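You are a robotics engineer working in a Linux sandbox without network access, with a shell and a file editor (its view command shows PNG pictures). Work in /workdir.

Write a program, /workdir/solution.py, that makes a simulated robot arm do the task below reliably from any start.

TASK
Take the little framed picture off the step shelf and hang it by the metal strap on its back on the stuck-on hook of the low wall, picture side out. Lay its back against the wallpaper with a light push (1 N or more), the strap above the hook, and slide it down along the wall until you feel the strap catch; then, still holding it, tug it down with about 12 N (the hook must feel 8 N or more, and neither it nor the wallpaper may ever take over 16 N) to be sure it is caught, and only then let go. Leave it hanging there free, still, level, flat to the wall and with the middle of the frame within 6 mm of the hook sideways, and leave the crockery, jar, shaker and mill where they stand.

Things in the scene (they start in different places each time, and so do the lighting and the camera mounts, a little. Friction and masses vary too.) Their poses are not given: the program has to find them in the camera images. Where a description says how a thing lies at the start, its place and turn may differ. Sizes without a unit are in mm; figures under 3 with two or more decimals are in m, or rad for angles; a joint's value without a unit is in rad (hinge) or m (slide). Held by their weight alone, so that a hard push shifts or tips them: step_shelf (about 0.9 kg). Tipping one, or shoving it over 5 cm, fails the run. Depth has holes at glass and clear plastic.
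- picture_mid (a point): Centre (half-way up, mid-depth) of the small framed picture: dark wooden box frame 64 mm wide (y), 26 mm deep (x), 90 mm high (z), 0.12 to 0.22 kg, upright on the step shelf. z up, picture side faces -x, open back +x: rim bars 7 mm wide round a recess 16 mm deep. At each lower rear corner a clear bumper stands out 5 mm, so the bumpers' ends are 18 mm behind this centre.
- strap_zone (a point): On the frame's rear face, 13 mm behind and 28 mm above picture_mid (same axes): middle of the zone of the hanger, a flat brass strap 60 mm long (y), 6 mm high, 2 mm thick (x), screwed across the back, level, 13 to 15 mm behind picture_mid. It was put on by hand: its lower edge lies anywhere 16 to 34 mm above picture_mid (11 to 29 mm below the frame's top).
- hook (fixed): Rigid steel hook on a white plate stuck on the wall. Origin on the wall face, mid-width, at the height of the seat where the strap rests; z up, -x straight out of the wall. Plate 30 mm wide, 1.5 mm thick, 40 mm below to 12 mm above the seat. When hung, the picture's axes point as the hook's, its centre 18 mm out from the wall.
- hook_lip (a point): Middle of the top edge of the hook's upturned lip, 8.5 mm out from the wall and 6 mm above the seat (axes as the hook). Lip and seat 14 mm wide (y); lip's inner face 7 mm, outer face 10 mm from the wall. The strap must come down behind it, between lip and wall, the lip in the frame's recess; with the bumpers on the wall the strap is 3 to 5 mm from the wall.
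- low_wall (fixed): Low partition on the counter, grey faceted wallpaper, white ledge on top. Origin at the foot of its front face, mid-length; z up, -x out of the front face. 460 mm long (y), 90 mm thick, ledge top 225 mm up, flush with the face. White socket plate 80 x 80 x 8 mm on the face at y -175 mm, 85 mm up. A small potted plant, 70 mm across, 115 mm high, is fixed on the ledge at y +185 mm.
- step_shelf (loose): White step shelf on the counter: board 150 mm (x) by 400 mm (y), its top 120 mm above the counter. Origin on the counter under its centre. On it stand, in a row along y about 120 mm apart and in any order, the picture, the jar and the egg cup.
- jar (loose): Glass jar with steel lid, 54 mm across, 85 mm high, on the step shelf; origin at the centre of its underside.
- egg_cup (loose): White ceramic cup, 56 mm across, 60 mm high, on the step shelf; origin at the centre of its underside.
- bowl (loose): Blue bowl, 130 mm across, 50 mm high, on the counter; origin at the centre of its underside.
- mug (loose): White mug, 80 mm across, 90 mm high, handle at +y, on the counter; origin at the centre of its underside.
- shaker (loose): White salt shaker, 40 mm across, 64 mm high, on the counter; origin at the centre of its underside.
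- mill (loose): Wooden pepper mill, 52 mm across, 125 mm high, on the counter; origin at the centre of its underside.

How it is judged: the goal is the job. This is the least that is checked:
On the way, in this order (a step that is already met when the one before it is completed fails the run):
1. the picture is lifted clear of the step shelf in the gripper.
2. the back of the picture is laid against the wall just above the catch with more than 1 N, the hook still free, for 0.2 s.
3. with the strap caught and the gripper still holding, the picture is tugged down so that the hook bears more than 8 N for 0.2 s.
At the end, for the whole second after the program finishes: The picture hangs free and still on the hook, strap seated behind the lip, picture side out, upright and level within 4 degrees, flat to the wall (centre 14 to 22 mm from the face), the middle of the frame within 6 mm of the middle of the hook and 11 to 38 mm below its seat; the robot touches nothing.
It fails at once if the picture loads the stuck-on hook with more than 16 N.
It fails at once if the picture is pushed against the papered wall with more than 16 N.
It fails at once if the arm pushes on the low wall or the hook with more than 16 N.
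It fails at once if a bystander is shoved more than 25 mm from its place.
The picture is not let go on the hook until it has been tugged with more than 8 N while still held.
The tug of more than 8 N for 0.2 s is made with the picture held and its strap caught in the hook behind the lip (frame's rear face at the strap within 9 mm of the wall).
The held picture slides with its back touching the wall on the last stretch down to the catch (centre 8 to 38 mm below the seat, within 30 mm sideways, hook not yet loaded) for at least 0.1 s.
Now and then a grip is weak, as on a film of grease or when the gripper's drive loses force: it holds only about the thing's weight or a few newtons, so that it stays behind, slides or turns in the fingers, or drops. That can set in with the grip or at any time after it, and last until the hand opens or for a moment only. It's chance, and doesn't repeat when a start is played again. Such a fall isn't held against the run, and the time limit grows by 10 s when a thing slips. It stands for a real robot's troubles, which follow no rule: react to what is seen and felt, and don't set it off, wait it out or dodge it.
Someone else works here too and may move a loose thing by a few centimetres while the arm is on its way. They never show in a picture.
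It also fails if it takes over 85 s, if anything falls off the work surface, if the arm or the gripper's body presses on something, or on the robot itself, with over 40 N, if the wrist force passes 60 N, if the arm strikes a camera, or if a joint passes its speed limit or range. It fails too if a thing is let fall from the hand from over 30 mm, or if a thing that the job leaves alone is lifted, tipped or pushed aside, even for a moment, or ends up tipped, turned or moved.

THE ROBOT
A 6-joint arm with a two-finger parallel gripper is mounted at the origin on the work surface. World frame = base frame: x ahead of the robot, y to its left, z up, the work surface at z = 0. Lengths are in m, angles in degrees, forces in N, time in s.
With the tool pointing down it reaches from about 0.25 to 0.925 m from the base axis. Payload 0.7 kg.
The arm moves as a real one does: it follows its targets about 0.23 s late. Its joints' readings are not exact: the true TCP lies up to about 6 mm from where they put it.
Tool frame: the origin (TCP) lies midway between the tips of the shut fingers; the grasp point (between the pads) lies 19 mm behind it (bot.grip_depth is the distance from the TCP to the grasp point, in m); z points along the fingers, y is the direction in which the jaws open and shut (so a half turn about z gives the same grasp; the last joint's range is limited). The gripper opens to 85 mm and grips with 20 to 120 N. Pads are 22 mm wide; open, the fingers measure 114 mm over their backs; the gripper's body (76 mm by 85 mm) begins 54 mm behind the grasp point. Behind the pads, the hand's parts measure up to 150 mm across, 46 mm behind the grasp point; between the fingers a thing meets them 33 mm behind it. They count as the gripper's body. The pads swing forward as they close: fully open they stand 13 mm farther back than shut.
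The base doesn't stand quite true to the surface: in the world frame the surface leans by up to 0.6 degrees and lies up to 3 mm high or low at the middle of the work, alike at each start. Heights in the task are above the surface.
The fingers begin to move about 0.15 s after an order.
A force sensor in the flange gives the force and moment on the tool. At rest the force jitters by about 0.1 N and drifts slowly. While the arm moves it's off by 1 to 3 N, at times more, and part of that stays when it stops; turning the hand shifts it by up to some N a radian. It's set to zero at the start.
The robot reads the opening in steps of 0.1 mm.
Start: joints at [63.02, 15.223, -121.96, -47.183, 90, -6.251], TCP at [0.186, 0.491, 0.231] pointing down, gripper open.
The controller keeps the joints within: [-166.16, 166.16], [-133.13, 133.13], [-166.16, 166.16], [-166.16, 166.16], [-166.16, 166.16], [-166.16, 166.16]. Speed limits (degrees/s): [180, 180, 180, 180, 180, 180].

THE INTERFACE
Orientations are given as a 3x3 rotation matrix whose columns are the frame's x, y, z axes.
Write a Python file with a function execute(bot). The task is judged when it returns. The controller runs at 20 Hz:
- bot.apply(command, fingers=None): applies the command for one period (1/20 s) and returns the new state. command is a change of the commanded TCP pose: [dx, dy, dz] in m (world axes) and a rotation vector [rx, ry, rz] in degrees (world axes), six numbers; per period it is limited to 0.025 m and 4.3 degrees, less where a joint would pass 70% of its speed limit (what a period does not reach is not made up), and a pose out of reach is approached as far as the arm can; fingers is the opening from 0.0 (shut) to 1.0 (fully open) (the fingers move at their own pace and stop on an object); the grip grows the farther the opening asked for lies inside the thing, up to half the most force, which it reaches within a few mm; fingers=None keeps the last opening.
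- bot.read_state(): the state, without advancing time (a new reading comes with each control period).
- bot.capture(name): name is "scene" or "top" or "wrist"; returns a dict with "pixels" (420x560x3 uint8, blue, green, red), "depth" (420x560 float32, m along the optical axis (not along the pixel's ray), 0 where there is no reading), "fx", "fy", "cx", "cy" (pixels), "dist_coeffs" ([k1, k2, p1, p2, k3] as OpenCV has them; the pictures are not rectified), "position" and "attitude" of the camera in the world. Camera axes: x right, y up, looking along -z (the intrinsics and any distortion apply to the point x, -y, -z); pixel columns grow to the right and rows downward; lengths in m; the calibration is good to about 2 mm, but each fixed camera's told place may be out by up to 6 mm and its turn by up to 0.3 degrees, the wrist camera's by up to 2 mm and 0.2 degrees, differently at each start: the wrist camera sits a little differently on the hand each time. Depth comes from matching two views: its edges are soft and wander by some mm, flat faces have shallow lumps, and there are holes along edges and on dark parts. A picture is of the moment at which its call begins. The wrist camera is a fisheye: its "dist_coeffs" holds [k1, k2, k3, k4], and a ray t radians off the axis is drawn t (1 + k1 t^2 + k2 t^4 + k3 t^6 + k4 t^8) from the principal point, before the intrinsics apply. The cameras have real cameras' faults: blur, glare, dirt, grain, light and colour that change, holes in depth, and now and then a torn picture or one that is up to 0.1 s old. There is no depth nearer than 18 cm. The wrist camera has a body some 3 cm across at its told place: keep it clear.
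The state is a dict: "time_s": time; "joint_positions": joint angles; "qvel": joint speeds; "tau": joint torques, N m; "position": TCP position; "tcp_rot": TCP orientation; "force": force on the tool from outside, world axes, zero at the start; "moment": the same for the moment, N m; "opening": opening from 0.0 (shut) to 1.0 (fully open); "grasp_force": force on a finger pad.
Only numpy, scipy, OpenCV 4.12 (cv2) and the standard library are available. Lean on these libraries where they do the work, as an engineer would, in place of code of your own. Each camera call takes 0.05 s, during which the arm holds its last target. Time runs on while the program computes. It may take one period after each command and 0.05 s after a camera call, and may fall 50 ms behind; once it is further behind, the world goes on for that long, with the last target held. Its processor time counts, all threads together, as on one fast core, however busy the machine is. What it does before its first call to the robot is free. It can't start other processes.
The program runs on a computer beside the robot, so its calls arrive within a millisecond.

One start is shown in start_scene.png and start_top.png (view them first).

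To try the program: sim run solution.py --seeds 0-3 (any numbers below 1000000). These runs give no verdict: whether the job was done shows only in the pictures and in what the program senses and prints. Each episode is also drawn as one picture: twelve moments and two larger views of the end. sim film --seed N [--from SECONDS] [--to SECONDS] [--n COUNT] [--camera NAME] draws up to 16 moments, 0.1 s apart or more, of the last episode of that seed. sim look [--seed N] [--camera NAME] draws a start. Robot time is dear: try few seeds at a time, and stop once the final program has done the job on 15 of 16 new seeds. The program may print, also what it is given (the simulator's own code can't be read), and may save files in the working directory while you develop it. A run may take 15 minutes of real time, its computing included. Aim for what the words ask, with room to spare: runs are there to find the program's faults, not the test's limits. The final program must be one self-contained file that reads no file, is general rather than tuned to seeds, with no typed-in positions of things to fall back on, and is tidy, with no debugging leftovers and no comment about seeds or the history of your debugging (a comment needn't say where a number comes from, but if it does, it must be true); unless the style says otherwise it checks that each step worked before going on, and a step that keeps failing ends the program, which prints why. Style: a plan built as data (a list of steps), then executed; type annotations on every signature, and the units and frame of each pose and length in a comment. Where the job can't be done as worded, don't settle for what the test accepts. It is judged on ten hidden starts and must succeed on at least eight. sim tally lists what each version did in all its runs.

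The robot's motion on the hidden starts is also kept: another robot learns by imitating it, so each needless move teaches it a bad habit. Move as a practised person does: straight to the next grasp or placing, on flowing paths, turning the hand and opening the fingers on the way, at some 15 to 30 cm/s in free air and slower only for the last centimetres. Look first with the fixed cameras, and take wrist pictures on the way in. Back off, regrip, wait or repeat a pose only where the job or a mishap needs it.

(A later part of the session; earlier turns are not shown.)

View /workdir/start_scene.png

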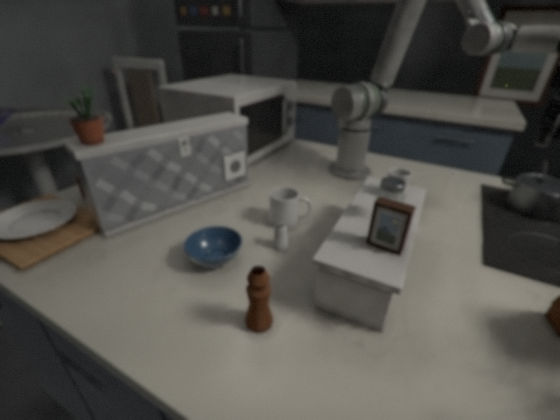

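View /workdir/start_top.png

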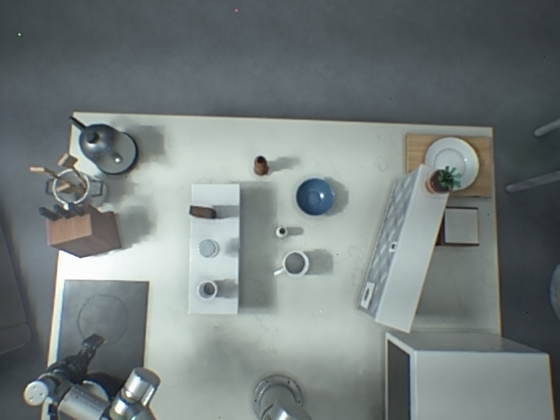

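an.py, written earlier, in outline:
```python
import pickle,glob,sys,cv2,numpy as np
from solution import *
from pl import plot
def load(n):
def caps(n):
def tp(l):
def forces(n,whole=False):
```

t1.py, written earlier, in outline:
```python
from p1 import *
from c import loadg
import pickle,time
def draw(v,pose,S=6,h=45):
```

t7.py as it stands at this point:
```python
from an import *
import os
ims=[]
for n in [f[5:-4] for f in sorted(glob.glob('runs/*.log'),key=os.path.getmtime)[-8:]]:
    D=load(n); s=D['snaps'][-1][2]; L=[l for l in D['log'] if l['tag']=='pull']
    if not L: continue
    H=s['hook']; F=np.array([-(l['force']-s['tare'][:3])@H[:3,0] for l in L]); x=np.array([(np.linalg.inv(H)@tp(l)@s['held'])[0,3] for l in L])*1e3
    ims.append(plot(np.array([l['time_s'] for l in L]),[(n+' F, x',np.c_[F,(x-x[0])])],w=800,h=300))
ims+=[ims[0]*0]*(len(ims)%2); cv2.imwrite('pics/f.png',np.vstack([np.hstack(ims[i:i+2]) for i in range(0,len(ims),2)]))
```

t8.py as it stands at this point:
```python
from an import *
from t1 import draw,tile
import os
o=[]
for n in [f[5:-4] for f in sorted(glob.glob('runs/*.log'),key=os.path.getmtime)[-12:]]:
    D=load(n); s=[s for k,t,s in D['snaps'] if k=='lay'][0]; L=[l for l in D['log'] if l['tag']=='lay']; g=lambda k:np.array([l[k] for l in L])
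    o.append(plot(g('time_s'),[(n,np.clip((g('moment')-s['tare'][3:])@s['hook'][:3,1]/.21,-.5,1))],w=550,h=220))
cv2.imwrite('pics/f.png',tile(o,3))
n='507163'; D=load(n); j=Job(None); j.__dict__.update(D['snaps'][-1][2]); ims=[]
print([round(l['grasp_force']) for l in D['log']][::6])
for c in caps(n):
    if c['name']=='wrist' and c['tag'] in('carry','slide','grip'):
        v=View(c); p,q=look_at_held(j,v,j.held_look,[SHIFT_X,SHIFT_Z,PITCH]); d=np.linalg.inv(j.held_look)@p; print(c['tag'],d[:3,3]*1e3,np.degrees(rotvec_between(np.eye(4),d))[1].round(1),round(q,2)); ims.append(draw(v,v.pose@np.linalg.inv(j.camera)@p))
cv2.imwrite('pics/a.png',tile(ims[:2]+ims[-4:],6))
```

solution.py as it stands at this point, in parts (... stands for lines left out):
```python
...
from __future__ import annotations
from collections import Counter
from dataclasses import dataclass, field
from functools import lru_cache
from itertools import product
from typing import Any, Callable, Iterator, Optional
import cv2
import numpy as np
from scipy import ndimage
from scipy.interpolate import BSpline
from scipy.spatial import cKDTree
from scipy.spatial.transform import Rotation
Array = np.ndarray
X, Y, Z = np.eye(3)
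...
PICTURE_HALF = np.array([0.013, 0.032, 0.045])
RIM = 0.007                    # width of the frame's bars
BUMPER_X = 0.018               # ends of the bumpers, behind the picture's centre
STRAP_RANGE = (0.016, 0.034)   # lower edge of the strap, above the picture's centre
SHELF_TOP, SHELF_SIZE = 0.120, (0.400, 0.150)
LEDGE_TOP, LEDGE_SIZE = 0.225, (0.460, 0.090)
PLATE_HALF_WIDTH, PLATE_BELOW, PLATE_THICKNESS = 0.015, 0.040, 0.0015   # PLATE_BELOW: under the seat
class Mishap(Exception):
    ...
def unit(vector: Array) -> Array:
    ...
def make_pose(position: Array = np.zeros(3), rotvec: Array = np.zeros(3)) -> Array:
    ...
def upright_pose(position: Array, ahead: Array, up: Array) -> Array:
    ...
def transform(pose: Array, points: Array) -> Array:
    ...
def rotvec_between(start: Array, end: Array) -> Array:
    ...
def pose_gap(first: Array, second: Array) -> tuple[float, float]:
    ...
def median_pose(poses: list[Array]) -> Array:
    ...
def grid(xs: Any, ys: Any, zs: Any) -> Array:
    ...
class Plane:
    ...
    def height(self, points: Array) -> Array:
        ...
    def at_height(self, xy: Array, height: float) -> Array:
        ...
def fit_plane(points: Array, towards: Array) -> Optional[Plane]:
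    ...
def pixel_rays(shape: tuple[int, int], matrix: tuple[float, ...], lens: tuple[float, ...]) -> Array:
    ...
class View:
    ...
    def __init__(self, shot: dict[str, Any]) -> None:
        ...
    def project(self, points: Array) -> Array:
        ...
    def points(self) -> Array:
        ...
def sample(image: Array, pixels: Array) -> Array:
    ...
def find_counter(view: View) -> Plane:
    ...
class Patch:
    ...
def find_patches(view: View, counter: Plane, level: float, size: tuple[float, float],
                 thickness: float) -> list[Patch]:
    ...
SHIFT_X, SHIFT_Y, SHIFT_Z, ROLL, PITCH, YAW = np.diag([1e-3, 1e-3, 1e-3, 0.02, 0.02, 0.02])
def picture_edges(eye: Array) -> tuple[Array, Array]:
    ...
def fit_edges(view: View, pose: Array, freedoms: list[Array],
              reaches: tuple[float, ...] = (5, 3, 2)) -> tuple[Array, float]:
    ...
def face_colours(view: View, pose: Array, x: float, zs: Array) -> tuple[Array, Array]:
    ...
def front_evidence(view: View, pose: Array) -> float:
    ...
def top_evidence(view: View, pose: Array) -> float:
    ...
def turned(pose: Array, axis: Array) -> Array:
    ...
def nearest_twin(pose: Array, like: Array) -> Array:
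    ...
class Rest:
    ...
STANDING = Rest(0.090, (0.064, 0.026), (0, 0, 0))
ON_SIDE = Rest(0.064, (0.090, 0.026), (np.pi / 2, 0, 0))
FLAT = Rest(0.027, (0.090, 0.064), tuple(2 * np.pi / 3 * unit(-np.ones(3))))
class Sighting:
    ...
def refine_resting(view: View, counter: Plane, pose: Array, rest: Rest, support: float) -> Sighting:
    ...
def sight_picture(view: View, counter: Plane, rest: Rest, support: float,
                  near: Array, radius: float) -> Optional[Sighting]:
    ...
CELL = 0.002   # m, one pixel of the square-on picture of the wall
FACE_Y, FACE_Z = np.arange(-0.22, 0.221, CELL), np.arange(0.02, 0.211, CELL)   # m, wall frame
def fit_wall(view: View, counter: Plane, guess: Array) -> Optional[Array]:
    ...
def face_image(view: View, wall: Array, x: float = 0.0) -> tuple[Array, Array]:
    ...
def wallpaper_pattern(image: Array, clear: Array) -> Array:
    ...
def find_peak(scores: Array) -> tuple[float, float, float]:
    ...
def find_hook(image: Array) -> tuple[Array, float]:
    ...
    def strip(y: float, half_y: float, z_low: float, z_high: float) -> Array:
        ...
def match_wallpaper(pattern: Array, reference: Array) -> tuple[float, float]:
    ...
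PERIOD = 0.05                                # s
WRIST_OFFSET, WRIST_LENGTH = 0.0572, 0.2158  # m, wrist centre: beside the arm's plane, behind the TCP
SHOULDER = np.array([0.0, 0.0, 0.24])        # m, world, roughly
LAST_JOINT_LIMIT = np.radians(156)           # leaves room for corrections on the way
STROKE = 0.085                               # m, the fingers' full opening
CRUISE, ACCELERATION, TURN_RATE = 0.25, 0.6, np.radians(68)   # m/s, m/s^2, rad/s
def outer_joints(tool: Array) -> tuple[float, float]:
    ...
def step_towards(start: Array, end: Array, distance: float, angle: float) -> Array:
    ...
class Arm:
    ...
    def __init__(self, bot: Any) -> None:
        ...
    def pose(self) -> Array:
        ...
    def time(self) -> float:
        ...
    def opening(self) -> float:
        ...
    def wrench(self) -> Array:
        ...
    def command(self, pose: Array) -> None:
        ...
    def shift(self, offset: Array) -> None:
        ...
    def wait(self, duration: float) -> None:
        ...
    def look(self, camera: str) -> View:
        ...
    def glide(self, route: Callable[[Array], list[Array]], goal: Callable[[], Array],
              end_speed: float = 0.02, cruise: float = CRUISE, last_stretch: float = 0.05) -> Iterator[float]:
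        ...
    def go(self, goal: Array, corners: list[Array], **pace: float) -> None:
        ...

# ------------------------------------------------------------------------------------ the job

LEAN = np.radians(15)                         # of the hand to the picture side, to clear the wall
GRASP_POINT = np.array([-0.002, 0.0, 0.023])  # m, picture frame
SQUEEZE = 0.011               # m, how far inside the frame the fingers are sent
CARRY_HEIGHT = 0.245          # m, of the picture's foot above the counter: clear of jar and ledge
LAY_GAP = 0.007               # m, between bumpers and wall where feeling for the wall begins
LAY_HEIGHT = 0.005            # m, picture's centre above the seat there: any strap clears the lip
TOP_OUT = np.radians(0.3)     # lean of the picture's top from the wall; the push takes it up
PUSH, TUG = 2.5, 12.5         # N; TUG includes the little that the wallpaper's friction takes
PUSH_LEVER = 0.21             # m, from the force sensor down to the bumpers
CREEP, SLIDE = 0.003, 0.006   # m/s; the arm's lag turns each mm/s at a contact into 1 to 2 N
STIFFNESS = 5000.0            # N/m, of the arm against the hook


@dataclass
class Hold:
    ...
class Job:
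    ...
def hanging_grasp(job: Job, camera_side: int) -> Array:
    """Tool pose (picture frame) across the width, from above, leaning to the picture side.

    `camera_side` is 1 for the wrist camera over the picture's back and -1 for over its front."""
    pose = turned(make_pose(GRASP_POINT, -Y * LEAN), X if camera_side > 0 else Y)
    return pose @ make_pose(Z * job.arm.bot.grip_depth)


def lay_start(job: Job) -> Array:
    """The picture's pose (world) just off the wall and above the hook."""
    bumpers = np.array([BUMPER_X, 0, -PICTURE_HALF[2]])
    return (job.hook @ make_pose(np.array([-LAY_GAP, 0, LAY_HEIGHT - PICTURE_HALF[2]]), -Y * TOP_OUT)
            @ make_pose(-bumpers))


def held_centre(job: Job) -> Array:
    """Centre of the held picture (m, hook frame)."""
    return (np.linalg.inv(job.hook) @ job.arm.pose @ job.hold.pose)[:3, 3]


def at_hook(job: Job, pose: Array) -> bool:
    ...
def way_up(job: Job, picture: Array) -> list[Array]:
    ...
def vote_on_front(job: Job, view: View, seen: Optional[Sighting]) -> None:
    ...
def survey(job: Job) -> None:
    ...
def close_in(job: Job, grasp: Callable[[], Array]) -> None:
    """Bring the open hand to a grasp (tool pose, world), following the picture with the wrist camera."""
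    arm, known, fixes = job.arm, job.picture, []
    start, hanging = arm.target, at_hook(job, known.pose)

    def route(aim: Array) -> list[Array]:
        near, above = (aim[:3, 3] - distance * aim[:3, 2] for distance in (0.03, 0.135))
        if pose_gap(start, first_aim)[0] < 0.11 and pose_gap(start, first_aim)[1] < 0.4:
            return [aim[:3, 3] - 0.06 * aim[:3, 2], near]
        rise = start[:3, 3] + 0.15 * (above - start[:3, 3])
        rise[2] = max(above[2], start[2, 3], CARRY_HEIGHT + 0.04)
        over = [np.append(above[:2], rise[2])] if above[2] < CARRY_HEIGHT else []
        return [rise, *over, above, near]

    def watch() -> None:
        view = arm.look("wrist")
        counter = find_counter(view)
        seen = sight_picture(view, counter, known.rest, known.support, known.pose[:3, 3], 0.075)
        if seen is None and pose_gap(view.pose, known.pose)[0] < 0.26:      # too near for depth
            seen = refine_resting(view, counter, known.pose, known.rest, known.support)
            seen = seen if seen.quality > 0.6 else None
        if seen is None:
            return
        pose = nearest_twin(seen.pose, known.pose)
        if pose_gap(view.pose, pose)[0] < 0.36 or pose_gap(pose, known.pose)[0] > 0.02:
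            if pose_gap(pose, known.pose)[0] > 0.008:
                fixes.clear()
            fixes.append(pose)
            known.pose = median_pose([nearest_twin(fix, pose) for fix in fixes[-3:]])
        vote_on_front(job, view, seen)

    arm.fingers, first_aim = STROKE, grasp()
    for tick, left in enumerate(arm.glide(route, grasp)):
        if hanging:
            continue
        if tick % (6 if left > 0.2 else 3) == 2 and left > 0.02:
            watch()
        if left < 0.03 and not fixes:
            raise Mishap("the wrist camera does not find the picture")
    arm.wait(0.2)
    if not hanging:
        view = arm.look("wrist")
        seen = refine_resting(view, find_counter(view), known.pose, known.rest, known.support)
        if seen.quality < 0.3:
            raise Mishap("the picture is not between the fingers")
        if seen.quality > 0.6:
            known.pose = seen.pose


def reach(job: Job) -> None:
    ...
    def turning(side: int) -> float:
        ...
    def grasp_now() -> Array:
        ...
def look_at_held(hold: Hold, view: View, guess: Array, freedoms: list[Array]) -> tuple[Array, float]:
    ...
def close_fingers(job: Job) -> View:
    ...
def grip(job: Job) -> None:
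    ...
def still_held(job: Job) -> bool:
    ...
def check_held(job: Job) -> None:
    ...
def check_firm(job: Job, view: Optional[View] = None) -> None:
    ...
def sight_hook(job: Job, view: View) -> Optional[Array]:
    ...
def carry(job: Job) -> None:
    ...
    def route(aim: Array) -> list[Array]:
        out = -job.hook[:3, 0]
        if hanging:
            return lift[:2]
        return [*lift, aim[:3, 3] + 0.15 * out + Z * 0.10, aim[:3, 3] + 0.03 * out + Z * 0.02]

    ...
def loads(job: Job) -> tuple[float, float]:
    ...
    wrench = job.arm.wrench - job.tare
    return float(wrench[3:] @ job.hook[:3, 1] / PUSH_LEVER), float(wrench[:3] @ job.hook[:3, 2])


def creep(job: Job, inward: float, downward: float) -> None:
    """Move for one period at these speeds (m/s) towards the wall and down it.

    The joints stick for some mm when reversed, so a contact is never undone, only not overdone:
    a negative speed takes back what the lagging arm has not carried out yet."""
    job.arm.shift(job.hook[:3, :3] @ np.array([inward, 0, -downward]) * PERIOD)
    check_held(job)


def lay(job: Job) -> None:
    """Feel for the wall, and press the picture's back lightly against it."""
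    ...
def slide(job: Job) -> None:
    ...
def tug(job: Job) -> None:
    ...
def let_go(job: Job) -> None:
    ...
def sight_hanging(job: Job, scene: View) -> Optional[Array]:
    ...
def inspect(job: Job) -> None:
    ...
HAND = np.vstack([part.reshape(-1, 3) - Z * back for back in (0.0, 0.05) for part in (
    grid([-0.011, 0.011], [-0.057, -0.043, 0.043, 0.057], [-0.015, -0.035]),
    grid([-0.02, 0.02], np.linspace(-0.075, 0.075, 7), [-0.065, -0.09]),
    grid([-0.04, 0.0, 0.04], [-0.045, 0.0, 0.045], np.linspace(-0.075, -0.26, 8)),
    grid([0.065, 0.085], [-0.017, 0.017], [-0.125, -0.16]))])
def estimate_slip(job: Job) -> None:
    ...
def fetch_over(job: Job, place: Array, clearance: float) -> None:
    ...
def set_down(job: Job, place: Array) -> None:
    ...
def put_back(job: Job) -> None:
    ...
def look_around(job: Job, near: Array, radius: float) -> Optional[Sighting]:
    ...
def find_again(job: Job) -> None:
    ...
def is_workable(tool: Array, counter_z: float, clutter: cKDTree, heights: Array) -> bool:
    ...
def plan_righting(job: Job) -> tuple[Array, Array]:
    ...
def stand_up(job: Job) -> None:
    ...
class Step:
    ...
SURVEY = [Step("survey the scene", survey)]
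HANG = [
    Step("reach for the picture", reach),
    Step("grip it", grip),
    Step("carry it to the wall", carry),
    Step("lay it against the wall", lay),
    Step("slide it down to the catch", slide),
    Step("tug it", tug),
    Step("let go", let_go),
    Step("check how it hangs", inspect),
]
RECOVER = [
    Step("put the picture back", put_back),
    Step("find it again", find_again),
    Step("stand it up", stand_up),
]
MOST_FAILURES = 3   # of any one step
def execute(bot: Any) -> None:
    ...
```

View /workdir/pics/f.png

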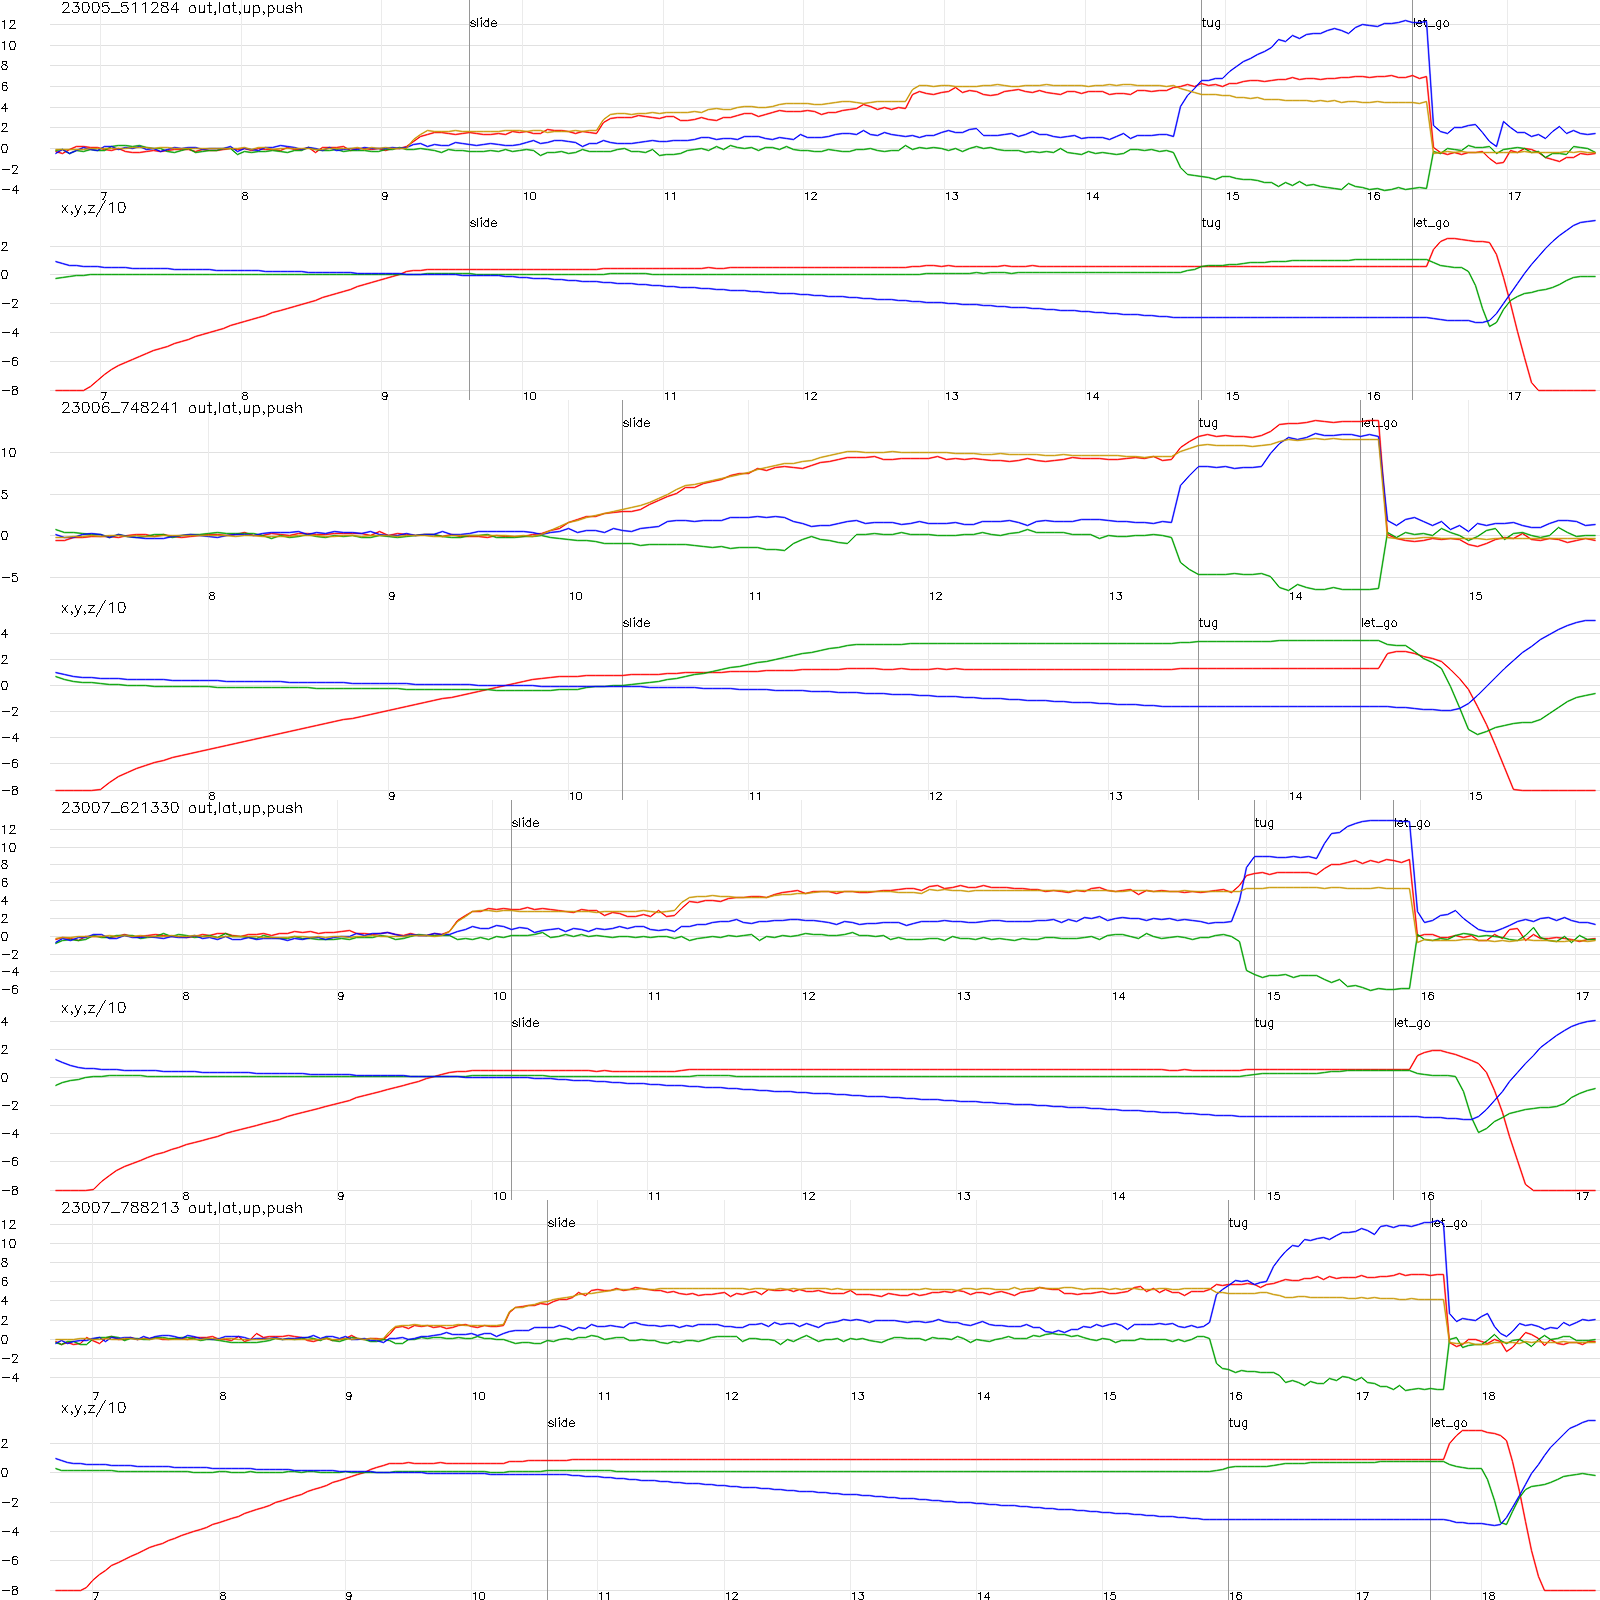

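```bash
cd /workdir; python3 - <<'E'
s=open('p4.py').read()
a=s.index('def lay_start'); b=s.index('def held_centre')
s=s[:a]+'''def way_in(job: Job) -> Array:
    """The move (world) that brings the picture one unit nearer to the wall by the base joint alone.

    Coming in this way, no joint has to reverse for the slide; the joints stick when they do."""
    wrist = job.hook[:3, 3] - job.hook[:3, 0] * (BUMPER_X + WRIST_LENGTH * np.sin(LEAN))
    tangent = np.cross(job.hook[:3, 2], wrist)
    return tangent / (tangent @ job.hook[:3, 0])


def lay_start(job: Job) -> Array:
    """The picture's pose (world) just off the wall and above the hook."""
    bumpers = np.array([BUMPER_X, 0, -PICTURE_HALF[2]])
    laid = make_pose(np.array([0, -TUG_DRIFT, LAY_HEIGHT - PICTURE_HALF[2]]), -Y * TOP_OUT) @ make_pose(-bumpers)
    return make_pose(-LAY_GAP * way_in(job)) @ job.hook @ laid


'''+s[b:]
s=s.replace("LAY_GAP = 0.007 ","LAY_GAP = 0.006 ").replace("PUSH, TUG = 2.5","PUSH, TUG = 2.0").replace("PUSH_LEVER = 0.21 ","TUG_DRIFT = 0.001             # m, how far the arm gives along the hook's y under the tug\nPUSH_LEVER = 0.21 ")
s=s.replace('''        out = -job.hook[:3, 0]
        if hanging:
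            return lift[:2]
        return [*lift, aim[:3, 3] + 0.15 * out + Z * 0.10, aim[:3, 3] + 0.03 * out + Z * 0.02]''','''        if hanging:
            return lift[:2]
        return [*lift, aim[:3, 3] - 0.15 * way_in(job) + Z * 0.10, aim[:3, 3] - 0.03 * way_in(job) + Z * 0.02]''')
s=s.replace('''    The joints stick for some mm when reversed, so a contact is never undone, only not overdone:
    a negative speed takes back what the lagging arm has not carried out yet."""
    job.arm.shift(job.hook[:3, :3] @ np.array([inward, 0, -downward]) * PERIOD)''','''    At a contact, one period of negative speed takes back what the lagging arm has yet to carry out."""
    job.arm.shift((inward * way_in(job) - downward * job.hook[:3, 2]) * PERIOD)''')
open('p4.py','w').write(s)
E
cat p1.py p2.py p3.py p4.py > solution.py
cat > fin.py <<'E'
from an import *
from t1 import draw,tile
import os
ims=[]
for n in [f[5:-4] for f in sorted(glob.glob('runs/*.log'),key=os.path.getmtime)[int(sys.argv[1]):]]:
    D=load(n); j=Job(None); j.__dict__.update(D['snaps'][-1][2]); C=caps(n); w,sc=View(C[-3]),View(C[-2])
    p=sight_hanging(j,sc); tg=[(t,s) for k,t,s in D['snaps'] if k=='tug']
    if p is None or not tg: print(n,'none'); ims+=[draw(sc,j.wall@make_pose(j.hook_on_wall))]*2; continue
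    t,s=tg[-1]; l=[l for l in D['log'] if l['time_s']<=t+.01][-1]; P=tp(l)@s['held']
    q,ql=fit_edges(w,P,[SHIFT_X,SHIFT_Y,SHIFT_Z,ROLL]); q2=np.linalg.inv(j.hook)@q
    H=j.wall@make_pose(j.hook_on_wall); _,qs=fit_edges(sc,H@p,[SHIFT_Y],(2,))
    print(n,'scene',p[:3,3]*1e3,np.degrees(rotvec_between(np.eye(4),p))[:1],round(qs,2),'wrist',q2[:3,3]*1e3,np.degrees(rotvec_between(np.eye(4),q2))[:1],round(ql,2),'arm',(np.linalg.inv(j.hook)@P)[:3,3]*1e3)
    ims+=[draw(sc,H@p,h=30),draw(w,q,h=40)]
cv2.imwrite('pics/a.png',tile(ims,6))
E
python3 fin.py -4
```

View /workdir/pics/a.png

```text
23005_511284 scene [-18.       4.0114 -29.456 ] [0.1128] 0.48 wrist [-18.8957   0.4011 -37.1   ] [-1.1016] 0.92 arm [-17.4408   1.0549 -29.6916]
23006_748241 scene [-18.       5.2103 -16.1933] [1.1161] 0.65 wrist [-16.8471   2.5863 -20.0949] [-0.4194] 0.9 arm [-16.6512   3.4901 -16.0849]
23007_621330 scene [-18.       1.4733 -26.9731] [-0.5603] 0.65 wrist [-15.5998  -0.243  -30.2905] [0.0777] 0.97 arm [-17.4334   0.4673 -27.8178]
23007_788213 scene [-18.       1.6595 -30.7466] [0.2538] 0.67 wrist [-14.9673   0.2865 -34.6007] [0.0839] 0.98 arm [-17.122    0.76   -32.1252]
```

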